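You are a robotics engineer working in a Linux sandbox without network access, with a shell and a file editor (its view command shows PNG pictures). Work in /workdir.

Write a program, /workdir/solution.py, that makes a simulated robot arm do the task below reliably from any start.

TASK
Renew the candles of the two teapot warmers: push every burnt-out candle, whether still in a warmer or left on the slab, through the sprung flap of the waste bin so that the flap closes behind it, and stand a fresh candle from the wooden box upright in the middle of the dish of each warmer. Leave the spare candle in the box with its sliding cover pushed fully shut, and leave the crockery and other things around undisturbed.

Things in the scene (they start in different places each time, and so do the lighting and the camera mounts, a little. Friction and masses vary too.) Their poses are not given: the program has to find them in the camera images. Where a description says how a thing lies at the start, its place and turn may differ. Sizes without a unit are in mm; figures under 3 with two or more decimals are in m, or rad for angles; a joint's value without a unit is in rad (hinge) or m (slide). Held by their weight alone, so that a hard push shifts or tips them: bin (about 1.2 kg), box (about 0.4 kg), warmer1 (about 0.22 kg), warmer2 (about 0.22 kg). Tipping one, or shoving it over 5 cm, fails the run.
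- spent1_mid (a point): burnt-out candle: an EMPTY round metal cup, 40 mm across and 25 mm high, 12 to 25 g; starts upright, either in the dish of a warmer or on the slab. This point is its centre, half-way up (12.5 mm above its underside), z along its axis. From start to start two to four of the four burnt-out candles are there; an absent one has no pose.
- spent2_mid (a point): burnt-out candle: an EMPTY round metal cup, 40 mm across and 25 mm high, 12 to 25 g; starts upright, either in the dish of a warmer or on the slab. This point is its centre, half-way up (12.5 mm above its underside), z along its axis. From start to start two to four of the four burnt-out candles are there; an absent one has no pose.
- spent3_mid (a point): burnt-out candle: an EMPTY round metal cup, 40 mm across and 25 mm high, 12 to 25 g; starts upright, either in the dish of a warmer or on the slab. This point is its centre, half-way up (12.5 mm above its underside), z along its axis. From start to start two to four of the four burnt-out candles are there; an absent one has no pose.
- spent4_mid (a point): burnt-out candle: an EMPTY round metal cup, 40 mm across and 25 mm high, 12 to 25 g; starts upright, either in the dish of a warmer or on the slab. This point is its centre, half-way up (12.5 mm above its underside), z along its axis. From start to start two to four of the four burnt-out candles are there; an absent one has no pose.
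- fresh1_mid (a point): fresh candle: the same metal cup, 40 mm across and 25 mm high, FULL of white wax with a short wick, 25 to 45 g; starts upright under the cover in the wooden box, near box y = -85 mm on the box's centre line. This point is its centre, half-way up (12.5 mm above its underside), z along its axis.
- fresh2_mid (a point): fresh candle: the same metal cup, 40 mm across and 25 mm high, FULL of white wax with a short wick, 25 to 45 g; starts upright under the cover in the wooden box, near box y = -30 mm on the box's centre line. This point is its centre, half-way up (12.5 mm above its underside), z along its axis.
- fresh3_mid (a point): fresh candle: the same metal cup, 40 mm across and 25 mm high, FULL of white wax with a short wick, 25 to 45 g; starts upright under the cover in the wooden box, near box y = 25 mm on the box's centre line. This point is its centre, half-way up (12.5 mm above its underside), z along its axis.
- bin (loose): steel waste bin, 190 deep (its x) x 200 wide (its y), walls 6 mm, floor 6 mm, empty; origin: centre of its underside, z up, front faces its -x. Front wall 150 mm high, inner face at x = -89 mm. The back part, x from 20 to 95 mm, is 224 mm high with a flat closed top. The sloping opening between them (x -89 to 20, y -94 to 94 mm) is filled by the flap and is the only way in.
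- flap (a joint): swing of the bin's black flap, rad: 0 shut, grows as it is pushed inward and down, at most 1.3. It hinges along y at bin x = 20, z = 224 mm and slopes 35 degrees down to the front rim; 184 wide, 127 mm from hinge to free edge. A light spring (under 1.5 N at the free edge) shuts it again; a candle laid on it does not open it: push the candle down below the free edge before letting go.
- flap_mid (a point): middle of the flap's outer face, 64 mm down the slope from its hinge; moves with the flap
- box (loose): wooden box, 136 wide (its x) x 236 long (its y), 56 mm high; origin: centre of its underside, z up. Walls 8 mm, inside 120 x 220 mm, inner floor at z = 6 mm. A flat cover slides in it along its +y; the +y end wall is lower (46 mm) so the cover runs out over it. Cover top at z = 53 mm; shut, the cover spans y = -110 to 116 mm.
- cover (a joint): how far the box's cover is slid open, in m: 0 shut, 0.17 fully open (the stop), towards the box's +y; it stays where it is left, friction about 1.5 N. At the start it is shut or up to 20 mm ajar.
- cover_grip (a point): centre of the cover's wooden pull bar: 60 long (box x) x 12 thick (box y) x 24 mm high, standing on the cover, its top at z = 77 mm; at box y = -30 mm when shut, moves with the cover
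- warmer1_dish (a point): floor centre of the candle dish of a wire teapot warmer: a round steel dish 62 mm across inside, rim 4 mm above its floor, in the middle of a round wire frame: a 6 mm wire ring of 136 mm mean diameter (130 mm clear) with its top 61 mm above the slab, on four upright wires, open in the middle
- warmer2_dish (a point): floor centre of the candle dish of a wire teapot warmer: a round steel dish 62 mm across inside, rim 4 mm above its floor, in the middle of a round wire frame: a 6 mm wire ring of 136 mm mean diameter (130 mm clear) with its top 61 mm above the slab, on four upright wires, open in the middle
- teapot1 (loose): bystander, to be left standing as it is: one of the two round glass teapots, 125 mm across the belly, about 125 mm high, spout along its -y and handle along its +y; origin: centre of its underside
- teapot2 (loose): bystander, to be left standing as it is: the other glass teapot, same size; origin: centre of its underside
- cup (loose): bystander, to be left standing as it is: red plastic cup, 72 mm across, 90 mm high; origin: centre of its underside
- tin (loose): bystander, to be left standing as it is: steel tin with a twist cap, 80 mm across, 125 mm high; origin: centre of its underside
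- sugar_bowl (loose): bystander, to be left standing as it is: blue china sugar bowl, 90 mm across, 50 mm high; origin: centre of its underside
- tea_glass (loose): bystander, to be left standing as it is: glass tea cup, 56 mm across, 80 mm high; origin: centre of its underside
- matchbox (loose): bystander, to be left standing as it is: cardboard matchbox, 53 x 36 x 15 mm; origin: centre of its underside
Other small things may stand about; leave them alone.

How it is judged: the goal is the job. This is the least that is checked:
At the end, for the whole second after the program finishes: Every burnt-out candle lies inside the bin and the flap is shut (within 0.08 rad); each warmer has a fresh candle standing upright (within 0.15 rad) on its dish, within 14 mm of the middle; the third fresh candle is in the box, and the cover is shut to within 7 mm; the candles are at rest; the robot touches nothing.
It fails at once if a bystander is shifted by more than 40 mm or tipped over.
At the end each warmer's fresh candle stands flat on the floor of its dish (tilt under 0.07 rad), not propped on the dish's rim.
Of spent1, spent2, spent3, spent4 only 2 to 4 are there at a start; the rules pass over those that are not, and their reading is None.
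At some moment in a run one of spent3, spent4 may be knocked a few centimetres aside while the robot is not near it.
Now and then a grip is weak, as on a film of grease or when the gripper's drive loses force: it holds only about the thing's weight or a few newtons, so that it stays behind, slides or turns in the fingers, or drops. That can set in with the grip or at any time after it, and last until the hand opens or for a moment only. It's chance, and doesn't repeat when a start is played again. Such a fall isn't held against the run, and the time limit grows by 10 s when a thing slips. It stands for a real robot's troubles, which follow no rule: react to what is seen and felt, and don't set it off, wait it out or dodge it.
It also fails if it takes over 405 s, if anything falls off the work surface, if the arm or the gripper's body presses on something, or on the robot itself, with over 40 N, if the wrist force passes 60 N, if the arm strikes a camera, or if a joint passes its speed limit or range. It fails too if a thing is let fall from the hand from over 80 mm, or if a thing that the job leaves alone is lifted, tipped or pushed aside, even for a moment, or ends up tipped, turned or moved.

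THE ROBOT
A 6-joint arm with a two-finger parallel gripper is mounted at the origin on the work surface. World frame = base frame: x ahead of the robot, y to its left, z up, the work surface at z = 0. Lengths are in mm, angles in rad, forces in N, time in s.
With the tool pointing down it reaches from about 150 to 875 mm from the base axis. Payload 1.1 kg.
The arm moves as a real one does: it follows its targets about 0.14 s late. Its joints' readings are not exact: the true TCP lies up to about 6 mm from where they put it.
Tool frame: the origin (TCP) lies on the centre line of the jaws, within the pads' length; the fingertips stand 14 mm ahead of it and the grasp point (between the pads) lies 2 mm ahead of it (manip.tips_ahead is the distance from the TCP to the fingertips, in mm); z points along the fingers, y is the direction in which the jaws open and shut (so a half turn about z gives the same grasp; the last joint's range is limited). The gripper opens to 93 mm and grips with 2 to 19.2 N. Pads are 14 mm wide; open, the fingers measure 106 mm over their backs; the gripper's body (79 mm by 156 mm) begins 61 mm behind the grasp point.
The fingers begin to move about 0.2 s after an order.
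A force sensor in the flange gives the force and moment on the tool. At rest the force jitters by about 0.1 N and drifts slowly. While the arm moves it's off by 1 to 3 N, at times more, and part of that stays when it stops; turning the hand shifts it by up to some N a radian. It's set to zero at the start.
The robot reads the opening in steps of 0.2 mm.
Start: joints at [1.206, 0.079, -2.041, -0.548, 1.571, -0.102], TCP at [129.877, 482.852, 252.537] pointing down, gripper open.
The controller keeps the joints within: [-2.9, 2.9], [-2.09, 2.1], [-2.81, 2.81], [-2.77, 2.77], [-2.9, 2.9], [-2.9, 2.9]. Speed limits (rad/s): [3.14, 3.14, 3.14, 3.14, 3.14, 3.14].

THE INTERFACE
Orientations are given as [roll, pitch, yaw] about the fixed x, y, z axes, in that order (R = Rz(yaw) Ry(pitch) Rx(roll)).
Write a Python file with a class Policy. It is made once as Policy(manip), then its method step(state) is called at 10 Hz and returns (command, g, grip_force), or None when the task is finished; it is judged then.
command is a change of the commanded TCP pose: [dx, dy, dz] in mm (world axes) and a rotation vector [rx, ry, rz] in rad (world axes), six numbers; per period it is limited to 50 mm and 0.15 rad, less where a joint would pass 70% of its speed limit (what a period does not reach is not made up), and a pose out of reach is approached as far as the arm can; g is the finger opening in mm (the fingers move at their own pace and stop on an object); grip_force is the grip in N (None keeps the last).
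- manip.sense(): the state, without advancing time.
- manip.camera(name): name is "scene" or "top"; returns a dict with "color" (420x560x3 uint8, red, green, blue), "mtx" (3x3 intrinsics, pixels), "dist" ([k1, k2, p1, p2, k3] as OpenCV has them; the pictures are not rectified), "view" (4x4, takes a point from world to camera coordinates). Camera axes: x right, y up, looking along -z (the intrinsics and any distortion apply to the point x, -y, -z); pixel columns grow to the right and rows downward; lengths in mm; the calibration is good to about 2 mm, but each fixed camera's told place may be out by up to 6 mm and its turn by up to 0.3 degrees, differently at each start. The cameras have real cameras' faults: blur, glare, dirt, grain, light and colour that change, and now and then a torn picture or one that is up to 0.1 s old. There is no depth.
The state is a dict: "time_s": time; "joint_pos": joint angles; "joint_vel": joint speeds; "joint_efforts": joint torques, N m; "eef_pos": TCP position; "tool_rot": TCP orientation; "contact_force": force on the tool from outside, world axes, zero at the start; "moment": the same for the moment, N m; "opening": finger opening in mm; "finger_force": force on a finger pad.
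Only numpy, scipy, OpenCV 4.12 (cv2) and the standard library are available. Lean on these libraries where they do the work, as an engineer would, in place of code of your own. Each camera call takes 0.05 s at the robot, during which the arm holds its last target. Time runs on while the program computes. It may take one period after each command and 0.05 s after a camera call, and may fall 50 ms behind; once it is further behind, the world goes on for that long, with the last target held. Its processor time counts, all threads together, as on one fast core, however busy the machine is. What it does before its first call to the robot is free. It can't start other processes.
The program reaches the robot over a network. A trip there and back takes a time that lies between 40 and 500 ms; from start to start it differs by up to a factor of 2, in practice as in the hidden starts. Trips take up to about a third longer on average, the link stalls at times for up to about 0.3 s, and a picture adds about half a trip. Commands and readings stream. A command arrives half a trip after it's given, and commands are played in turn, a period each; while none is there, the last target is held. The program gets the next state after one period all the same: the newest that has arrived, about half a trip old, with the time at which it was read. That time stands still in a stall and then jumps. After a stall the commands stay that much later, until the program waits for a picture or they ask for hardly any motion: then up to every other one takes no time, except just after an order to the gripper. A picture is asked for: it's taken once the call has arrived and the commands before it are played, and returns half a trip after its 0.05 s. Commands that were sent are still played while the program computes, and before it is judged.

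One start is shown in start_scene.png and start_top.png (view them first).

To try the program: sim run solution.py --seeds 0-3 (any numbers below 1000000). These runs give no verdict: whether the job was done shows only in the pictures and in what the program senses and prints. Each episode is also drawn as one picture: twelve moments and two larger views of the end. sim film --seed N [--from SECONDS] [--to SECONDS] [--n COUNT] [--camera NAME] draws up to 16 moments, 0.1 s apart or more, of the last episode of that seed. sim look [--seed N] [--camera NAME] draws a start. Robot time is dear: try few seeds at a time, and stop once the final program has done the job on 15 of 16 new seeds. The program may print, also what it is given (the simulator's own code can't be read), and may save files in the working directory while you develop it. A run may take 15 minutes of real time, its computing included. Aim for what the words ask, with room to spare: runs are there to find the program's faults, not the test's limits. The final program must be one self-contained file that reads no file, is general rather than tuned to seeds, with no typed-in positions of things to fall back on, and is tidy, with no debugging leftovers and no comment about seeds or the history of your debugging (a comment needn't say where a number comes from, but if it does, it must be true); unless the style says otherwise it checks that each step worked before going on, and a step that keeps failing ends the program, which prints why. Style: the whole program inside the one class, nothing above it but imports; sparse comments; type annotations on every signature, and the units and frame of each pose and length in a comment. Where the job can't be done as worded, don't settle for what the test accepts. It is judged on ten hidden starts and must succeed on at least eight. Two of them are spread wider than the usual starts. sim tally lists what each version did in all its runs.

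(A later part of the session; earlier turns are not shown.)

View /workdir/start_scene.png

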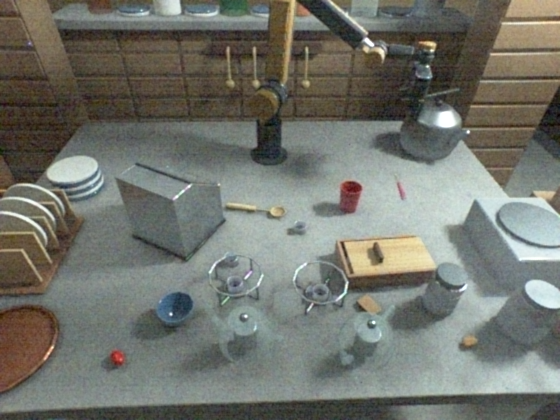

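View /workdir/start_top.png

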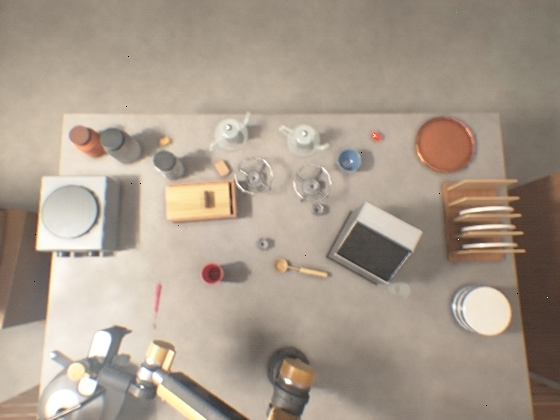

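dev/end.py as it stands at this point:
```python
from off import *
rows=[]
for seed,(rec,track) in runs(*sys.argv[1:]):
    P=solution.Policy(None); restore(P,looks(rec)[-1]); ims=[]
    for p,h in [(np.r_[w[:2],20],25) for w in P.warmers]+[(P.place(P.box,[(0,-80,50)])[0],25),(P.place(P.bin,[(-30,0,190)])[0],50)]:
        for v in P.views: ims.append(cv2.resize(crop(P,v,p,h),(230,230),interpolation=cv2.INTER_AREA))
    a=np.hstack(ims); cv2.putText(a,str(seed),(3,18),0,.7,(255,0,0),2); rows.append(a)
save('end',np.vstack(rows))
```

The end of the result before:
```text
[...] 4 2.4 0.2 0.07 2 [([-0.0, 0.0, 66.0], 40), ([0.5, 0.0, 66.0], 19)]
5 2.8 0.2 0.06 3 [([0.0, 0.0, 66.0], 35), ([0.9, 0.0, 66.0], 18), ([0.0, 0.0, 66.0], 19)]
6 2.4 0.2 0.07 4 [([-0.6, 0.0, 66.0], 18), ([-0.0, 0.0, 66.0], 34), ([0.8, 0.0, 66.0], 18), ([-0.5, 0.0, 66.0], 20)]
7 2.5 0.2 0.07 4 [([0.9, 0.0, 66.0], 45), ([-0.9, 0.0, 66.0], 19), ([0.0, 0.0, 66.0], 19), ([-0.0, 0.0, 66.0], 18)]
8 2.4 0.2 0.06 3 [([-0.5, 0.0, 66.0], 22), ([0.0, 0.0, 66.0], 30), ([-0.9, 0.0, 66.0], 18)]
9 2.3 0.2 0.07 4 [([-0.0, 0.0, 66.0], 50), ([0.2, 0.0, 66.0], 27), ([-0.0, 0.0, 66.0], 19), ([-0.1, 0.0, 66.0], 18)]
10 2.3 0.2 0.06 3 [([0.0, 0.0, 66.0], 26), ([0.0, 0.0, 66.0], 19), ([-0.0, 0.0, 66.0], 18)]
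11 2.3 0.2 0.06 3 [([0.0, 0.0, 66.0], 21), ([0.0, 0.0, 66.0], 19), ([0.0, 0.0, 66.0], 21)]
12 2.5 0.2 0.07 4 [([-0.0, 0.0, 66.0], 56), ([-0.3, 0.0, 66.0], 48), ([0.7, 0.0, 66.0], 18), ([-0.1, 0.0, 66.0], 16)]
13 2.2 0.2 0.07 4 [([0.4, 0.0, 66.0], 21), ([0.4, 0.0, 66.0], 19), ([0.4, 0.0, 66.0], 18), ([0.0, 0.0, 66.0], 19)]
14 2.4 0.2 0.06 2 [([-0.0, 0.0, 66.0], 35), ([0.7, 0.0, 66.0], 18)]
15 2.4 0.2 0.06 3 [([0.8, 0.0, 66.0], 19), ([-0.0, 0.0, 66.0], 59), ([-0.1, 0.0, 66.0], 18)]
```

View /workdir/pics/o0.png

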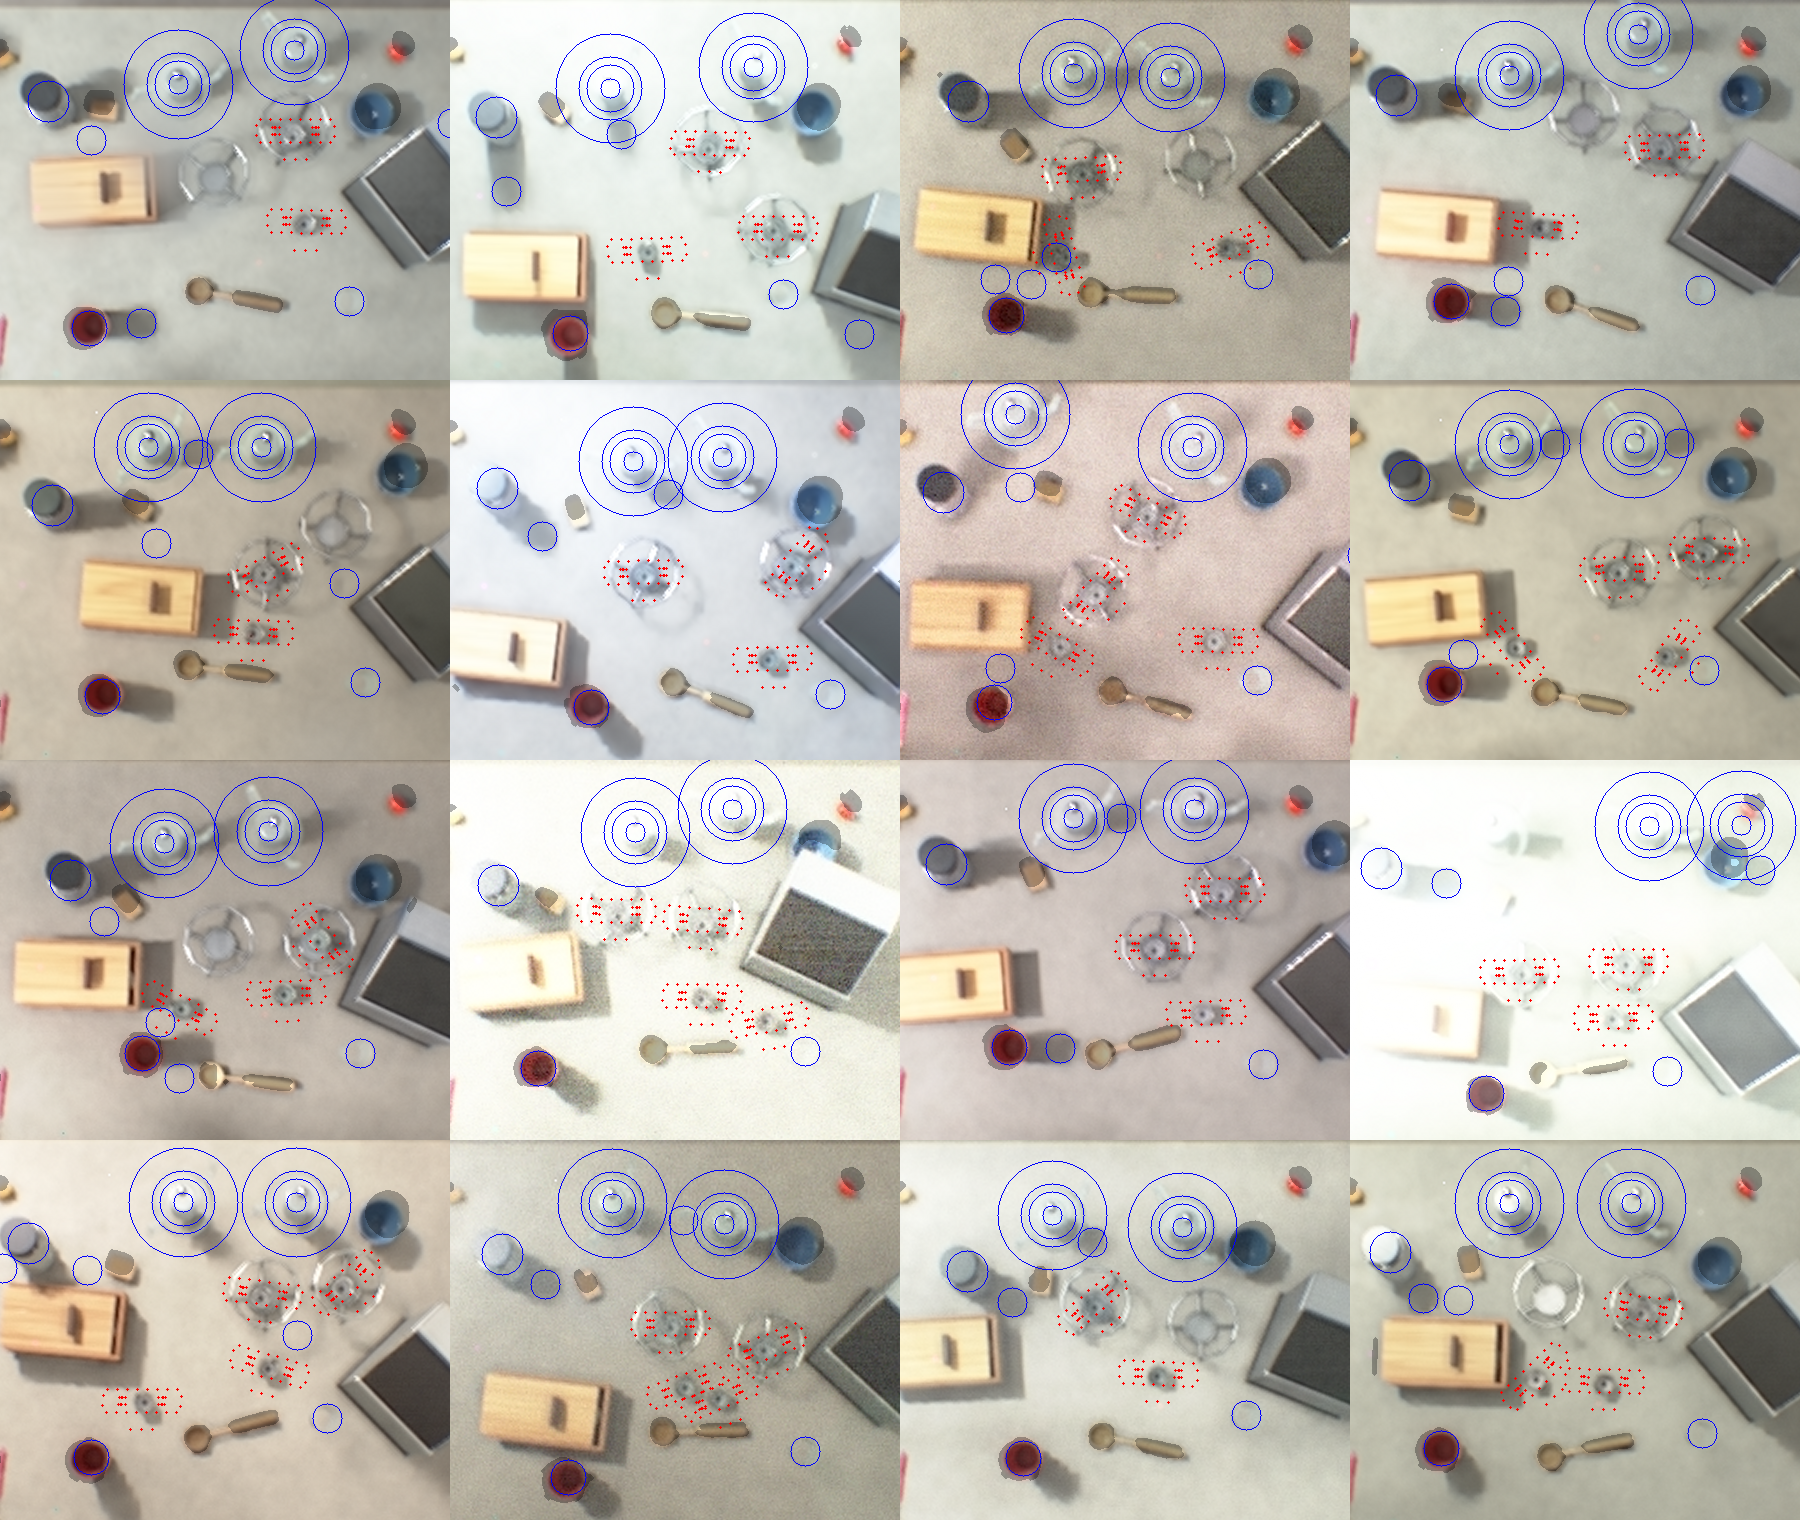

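```bash
cd /workdir; time sim run dev/dbg.py --seeds 1,2,9,11 | tee r2.log | cut -c1-260; cd dev; python3 end.py r2.log
```

View /workdir/pics/end.png

```text
seed 1: ran (203.0 s, 7.94 s of it while the program computed)
  peaks (forces smoothed over 0.04 s; joint_speed as a share of its limit): {'wrist_N': 20.08, 'joint_speed': 0.49}
  printed:
    2.2 survey [[402.06, -409.12, -0.29], [391.0, 304.0, -0.02], 7.0, [[472.45, -200.5, -0.09], [649.35, -68.0, 0.06]]] [[[688.0, 366.0], 42, 126], [[262.0, 214.0], 37, 90], [[794.0, -152.0], 64, 85], [[750.0, 134.0], 64, 85]] droop 0.0
    16.6 sight_hand [-6.5, 8.5]
    16.6 sight_hand [-0.5, -3.5]
    20.8 sight_hand [-6.25, 10.0]
    20.8 sight_hand [1.5, 2.0]
    24.1 sight_hand [-4.25, 10.25]
    24.1 sight_hand [7.5, 5.0]
    24.1 survey [[402.81, -414.93, -0.3], [396.5, 303.5, -0.02], 6.0, [[468.4, -203.75, -0.06], [649.35, -68.75, 0.05]]] [[[698.0, 362.0], 42, 126], [[262.0, 210.0], 37, 90], [[796.0, -156.0], 64, 85], [[756.0, 130.0], 64, 85]] droop -0.3
    30.3 find_spent [([427.0, 56.5], 0.0, None), ([470.0, -205.5], 4.0, None), ([641.0, -70.0], 4.0, None)]
    30.3 grasp [427.   56.5  25. ] [0.03, 0.0, 66.0] room 56
    40.3 pick True open 39.5
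    50.4 push_through_flap True open 61.9
    53.0 find_spent [([470.0, -205.0], 4.0, None), ([640.0, -69.0], 4.0, None)]
    53.0 grasp [ 470. -205.   29.] [-0.01, 0.0, 66.0] room 21
    63.4 pick True open 39.5
    72.5 push_through_flap True open 61.9
    75.1 find_spent [([640.5, -68.5], 4.0, None)]
    75.1 grasp [640.5 -68.5  29. ] [-0.01, 0.0, 66.0] room 20
    85.7 pick True open 39.5
    96.2 push_through_flap True open 61.9
    98.8 find_spent []
    111.9 slide_cover None open 0.4
    114.4 box [[396.5, 295.0, -0.02], 135.0, -105.5]
    114.4 find_stock [([399.1, 216.5], 6.0, None), ([391.4, 269.6], 6.0, None)]
    114.4 grasp [399.1 216.5  31. ] [-1.6, 0.0, 66.0] room 13
    125.3 pick False open 0.4
    128.0 box [[397.0, 295.0, -0.02], 135.5, -106.0]
    128.0 find_stock [([397.9, 216.0], 6.0, None), ([391.5, 269.6], 6.0, None)]
    128.0 grasp [397.9 216.   31. ] [-1.6, 0.0, 66.0] room 15
    139.0 pick True open 39.5
    139.0 grasp [ 468.4 -203.8   29. ] [-1.61, 0.0, 66.0] room 22
    147.3 put None open 54.0
    149.7 box [[396.0, 298.5, -0.03], 135.0, -109.0]
    149.7 fresh_in ([468.9, -200.8], 4.0, None)
    149.7 find_stock [([392.1, 269.6], 6.0, None)]
    149.7 grasp [392.1 269.6  31. ] [0.7, 0.0, 66.0] room 18
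    160.0 pick True open 39.5
    160.0 grasp [649.4 -68.8  29. ] [-0.11, 0.0, 66.0] room 22
    168.2 put None open 54.0
    170.7 box [[396.0, 298.5, -0.03], 135.0, -109.0]
    170.7 fresh_in ([468.9, -200.2], 4.0, None)
    170.7 fresh_in ([651.4, -66.8], 4.0, None)
    185.2 slide_cover None open 0.4
    187.3 box [[395.5, 295.0, -0.03], 5.5, -109.0]
    196.8 slide_cover None open 0.4
    198.8 box [[396.0, 291.0, -0.02], -3.0, -109.0]
    Done: burnt-out candles binned, both warmers renewed, cover shut.
    saved data/run_1799223788667311657.pkl
seed 2: ran (181.05 s, 7.63 s of it while the program computed)
  peaks (forces smoothed over 0.04 s; joint_speed as a share of its limit): {'wrist_N': 17.28, 'joint_speed': 0.46}
  printed:
    2.3 survey [[555.75, -379.25, -0.83], [479.0, 284.5, -0.11], 16.0, [[613.5, -150.7, 0.17], [584.05, 88.45, -0.46]]] [[[730.0, 312.0], 42, 126], [[304.0, 236.0], 37, 90], [[778.0, -92.0], 64, 85], [[790.0, 102.0], 64, 85]] droop 0.0
    16.5 sight_hand [4.25, 4.5]
    16.5 sight_hand [-6.5, 2.5]
    20.0 sight_hand [5.5, 3.5]
    20.0 sight_hand [-2.5, 5.0]
    22.5 sight_hand [3.25, 4.25]
    22.5 sight_hand [-2.0, 6.0]
    22.5 survey [[554.5, -384.75, -0.85], [478.0, 281.0, -0.11], 17.0, [[612.85, -155.9, 0.18], [587.25, 84.6, -0.49]]] [[[728.0, 310.0], 42, 126], [[304.0, 232.0], 37, 90], [[776.0, -96.0], 64, 85], [[782.0, 100.0], 64, 85]] droop -0.4
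    28.5 find_spent [([440.5, -216.0], 0.0, None), ([421.5, 116.0], 0.0, None), ([591.0, 82.5], 4.0, None)]
    28.5 grasp [ 440.5 -216.    25. ] [0.34, 0.0, 66.0] room 29
    38.8 pick True open 39.5
    47.5 push_through_flap True open 61.9
    50.2 find_spent [([421.5, 117.0], 0.0, None), ([591.0, 82.0], 4.0, None)]
    50.2 grasp [421.5 117.   25. ] [-1.33, 0.0, 66.0] room 26
    60.2 pick True open 39.5
    70.5 push_through_flap True open 61.9
    73.2 find_spent [([590.5, 82.0], 4.0, None)]
    73.2 grasp [590.5  82.   29. ] [0.04, 0.0, 66.0] room 19
    83.3 pick True open 39.5
    93.2 push_through_flap True open 61.9
    95.9 find_spent []
    108.3 slide_cover None open 0.4
    110.9 box [[480.5, 281.0, -0.11], 121.5, -102.0]
    110.9 find_stock [([479.3, 256.2], 6.0, None), ([477.1, 204.8], 6.0, None)]
    110.9 grasp [479.3 256.2  31. ] [1.19, 0.0, 66.0] room 16
    120.8 pick True open 39.5
    120.8 grasp [ 612.9 -155.9   29. ] [0.85, 0.0, 66.0] room 22
    129.1 put None open 54.0
    131.7 box [[480.0, 281.0, -0.11], 121.0, -102.0]
    131.7 fresh_in ([615.8, -153.4], 4.0, None)
    131.7 find_stock [([476.8, 205.3], 6.0, None)]
    131.7 grasp [476.8 205.3  31. ] [1.11, 0.0, 66.0] room 13
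    141.6 pick True open 39.5
    141.6 grasp [587.2  84.6  29. ] [0.94, 0.0, 66.0] room 22
    148.2 put None open 54.0
    150.7 box [[479.5, 282.5, -0.12], 121.0, -103.5]
    150.7 fresh_in ([615.8, -152.9], 4.0, None)
    150.7 fresh_in ([587.2, 83.6], 4.0, None)
    164.3 slide_cover None open 0.4
    166.3 box [[479.5, 282.0, -0.12], 3.5, -103.5]
    175.3 slide_cover None open 0.4
    177.3 box [[479.5, 281.5, -0.12], -6.5, -103.5]
    Done: burnt-out candles binned, both warmers renewed, cover shut.
    saved data/run_1799223770124807762.pkl
seed 9: ran (210.09 s, 7.42 s of it while the program computed)
  peaks (forces smoothed over 0.04 s; joint_speed as a share of its limit): {'wrist_N': 18.49, 'joint_speed': 0.46}
  printed:
    2.2 survey [[577.44, -268.5, -0.43], [510.5, 305.0, 0.1], 11.0, [[630.5, 116.0, -0.58], [618.05, -59.45, 0.37]]] [[[684.0, 352.0], 42, 126], [[320.0, 270.0], 37, 90], [[836.0, -112.0], 64, 85], [[794.0, 78.0], 64, 85]] droop 0.0
    17.2 sight_hand [3.5, -1.0]
    17.2 sight_hand [-10.0, 2.0]
    20.9 sight_hand [5.5, 4.75]
    20.9 sight_hand [-8.0, 3.0]
    24.1 sight_hand [4.5, 5.25]
    24.1 sight_hand [-6.5, 4.0]
    24.1 survey [[582.31, -271.62, -0.43], [518.5, 303.0, 0.11], 11.0, [[639.25, 113.25, -0.59], [623.6, -62.05, 0.41]]] [[[690.0, 354.0], 42, 126], [[324.0, 272.0], 37, 90], [[840.0, -114.0], 64, 85], [[792.0, 76.0], 64, 85]] droop -0.5
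    30.1 find_spent [([419.5, -195.5], 0.0, None), ([465.5, -58.5], 0.0, None), ([636.5, 115.0], 4.0, None), ([617.5, -62.0], 4.0, None)]
    30.1 grasp [ 419.5 -195.5   25. ] [0.16, 0.0, 66.0] room 25
    40.9 pick True open 39.5
    49.3 push_through_flap True open 61.9
    51.8 find_spent [([465.0, -59.0], 0.0, None), ([635.5, 115.5], 4.0, None), ([617.0, -62.0], 4.0, None)]
    51.8 grasp [465. -59.  25.] [-0.03, 0.0, 66.0] room 49
    62.5 pick True open 39.5
    71.2 push_through_flap True open 61.9
    73.7 find_spent [([637.0, 115.5], 4.0, None), ([616.5, -61.5], 4.0, None)]
    73.7 grasp [637.  115.5  29. ] [-0.02, 0.0, 66.0] room 20
    84.6 pick True open 39.5
    94.3 push_through_flap True open 61.9
    96.8 find_spent [([617.0, -62.0], 4.0, None)]
    96.8 grasp [617. -62.  29.] [-0.0, 0.0, 66.0] room 21
    107.7 pick True open 39.5
    116.3 push_through_flap True open 61.9
    118.8 find_spent []
    132.4 slide_cover None open 0.4
    135.1 box [[510.5, 302.5, 0.11], 124.5, -103.0]
    135.1 find_stock [([518.5, 281.8], 6.0, None), ([529.1, 228.0], 6.0, None)]
    135.1 grasp [518.5 281.8  31. ] [1.3, 0.0, 66.0] room 13
    145.7 pick True open 39.5
    145.7 grasp [639.2 113.2  29. ] [-0.02, 0.0, 66.0] room 22
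    153.0 put None open 54.0
    155.6 box [[511.0, 305.5, 0.1], 123.0, -105.0]
    155.6 fresh_in ([643.8, 115.2], 4.0, None)
    155.6 find_stock [([529.0, 227.3], 6.0, None)]
    155.6 grasp [529.  227.3  31. ] [-1.09, 0.0, 66.0] room 8
    166.5 pick True open 39.5
    166.5 grasp [623.6 -62.1  29. ] [-1.1, 0.0, 66.0] room 22
    173.8 put None open 54.0
    176.3 box [[510.0, 315.0, 0.1], 124.0, -115.5]
    176.3 fresh_in ([643.2, 115.2], 4.0, None)
    176.3 fresh_in ([625.6, -61.0], 4.0, None)
    191.0 slide_cover None open 0.4
    193.2 box [[521.0, 304.0, 0.11], 13.5, -115.5]
    203.5 slide_cover None open 0.4
    205.7 box [[522.5, 306.0, 0.11], -9.5, -115.5]
    Done: burnt-out candles binned, both warmers renewed, cover shut.
    saved data/run_1799223790825926749.pkl
seed 11: ran (177.17 s, 7.48 s of it while the program computed)
  peaks (forces smoothed over 0.04 s; joint_speed as a share of its limit): {'wrist_N': 18.81, 'joint_speed': 0.49}
  printed:
    2.3 survey [[403.88, -315.94, -0.89], [417.5, 306.5, -0.08], 4.0, [[523.9, -103.2, 0.38], [507.25, 111.7, 0.02]]] [[[714.0, 390.0], 42, 126], [[264.0, 180.0], 37, 90], [[800.0, -146.0], 64, 85], [[800.0, -330.0], 64, 85]] droop 0.0
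    16.5 sight_hand None
    16.5 sight_hand [-9.0, -6.0]
    20.0 sight_hand [-8.0, 2.5]
    20.0 sight_hand [-7.0, -3.5]
    22.8 sight_hand [-7.5, 1.5]
    22.8 sight_hand [-7.0, -3.0]
    22.8 survey [[416.38, -311.81, -0.88], [427.0, 313.5, -0.08], 1.0, [[530.95, -100.7, 0.4], [516.5, 114.9, 0.02]]] [[[724.0, 390.0], 42, 126], [[272.0, 180.0], 37, 90], [[806.0, -144.0], 64, 85], [[806.0, -332.0], 64, 85]] droop -0.4
    28.4 find_spent [([423.5, -73.0], 0.0, None), ([536.0, -104.0], 4.0, None), ([515.5, 114.0], 4.0, None)]
    28.4 grasp [423.5 -73.   25. ] [0.03, 0.0, 66.0] room 22
    35.9 pick False open 65.9
    37.8 find_spent [([407.5, -39.0], 0.0, None), ([536.5, -104.0], 4.0, None), ([516.0, 113.5], 4.0, None)]
    37.8 grasp [407.5 -39.   25. ] [0.0, 0.0, 66.0] room 46
    47.9 pick True open 39.5
    56.7 push_through_flap True open 61.9
    58.9 find_spent [([536.5, -102.5], 4.0, None), ([515.5, 114.0], 4.0, None)]
    58.9 grasp [ 536.5 -102.5   29. ] [0.01, 0.0, 66.0] room 19
    69.3 pick True open 39.5
    78.1 push_through_flap True open 61.9
    80.3 find_spent [([515.5, 114.0], 4.0, None)]
    80.3 grasp [515.5 114.   29. ] [0.02, 0.0, 66.0] room 21
    90.6 pick True open 39.5
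    100.2 push_through_flap True open 61.9
    102.5 find_spent []
    115.8 slide_cover None open 0.4
    118.3 box [[420.0, 310.5, -0.1], 131.5, -105.0]
    118.3 find_stock [([426.6, 282.2], 6.0, None), ([415.1, 234.1], 6.0, None)]
    118.3 grasp [426.6 282.2  31. ] [0.78, 0.0, 66.0] room 14
    128.5 pick True open 39.5
    128.5 grasp [ 530.9 -100.7   29. ] [0.81, 0.0, 66.0] room 22
    135.2 put None open 54.0
    137.4 box [[419.5, 311.5, -0.09], 132.0, -106.0]
    137.4 fresh_in ([531.9, -99.7], 4.0, None)
    137.4 find_stock [([416.7, 234.1], 6.0, None)]
    137.4 grasp [416.7 234.1  31. ] [1.21, 0.0, 66.0] room 13
    147.8 pick True open 39.5
    147.8 grasp [516.5 114.9  29. ] [1.22, 0.0, 66.0] room 22
    154.5 put None open 54.0
    156.8 box [[419.5, 312.0, -0.1], 130.5, -106.0]
    156.8 fresh_in ([531.9, -99.7], 4.0, None)
    156.8 fresh_in ([516.0, 114.9], 4.0, None)
    171.1 slide_cover None open 0.4
    173.2 box [[421.5, 315.0, -0.1], -1.5, -106.0]
    Done: burnt-out candles binned, both warmers renewed, cover shut.
    saved data/run_1799223763623565770.pkl
seed 1 drawn, picture: /workdir/pics/film_28_1.png
seed 2 drawn, picture: /workdir/pics/film_28_2.png
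seed 9 drawn, picture: /workdir/pics/film_28_9.png
seed 11 drawn, picture: /workdir/pics/film_28_11.png
4 run

real	3m8.455s
user	0m0.032s
sys	0m0.007s
```

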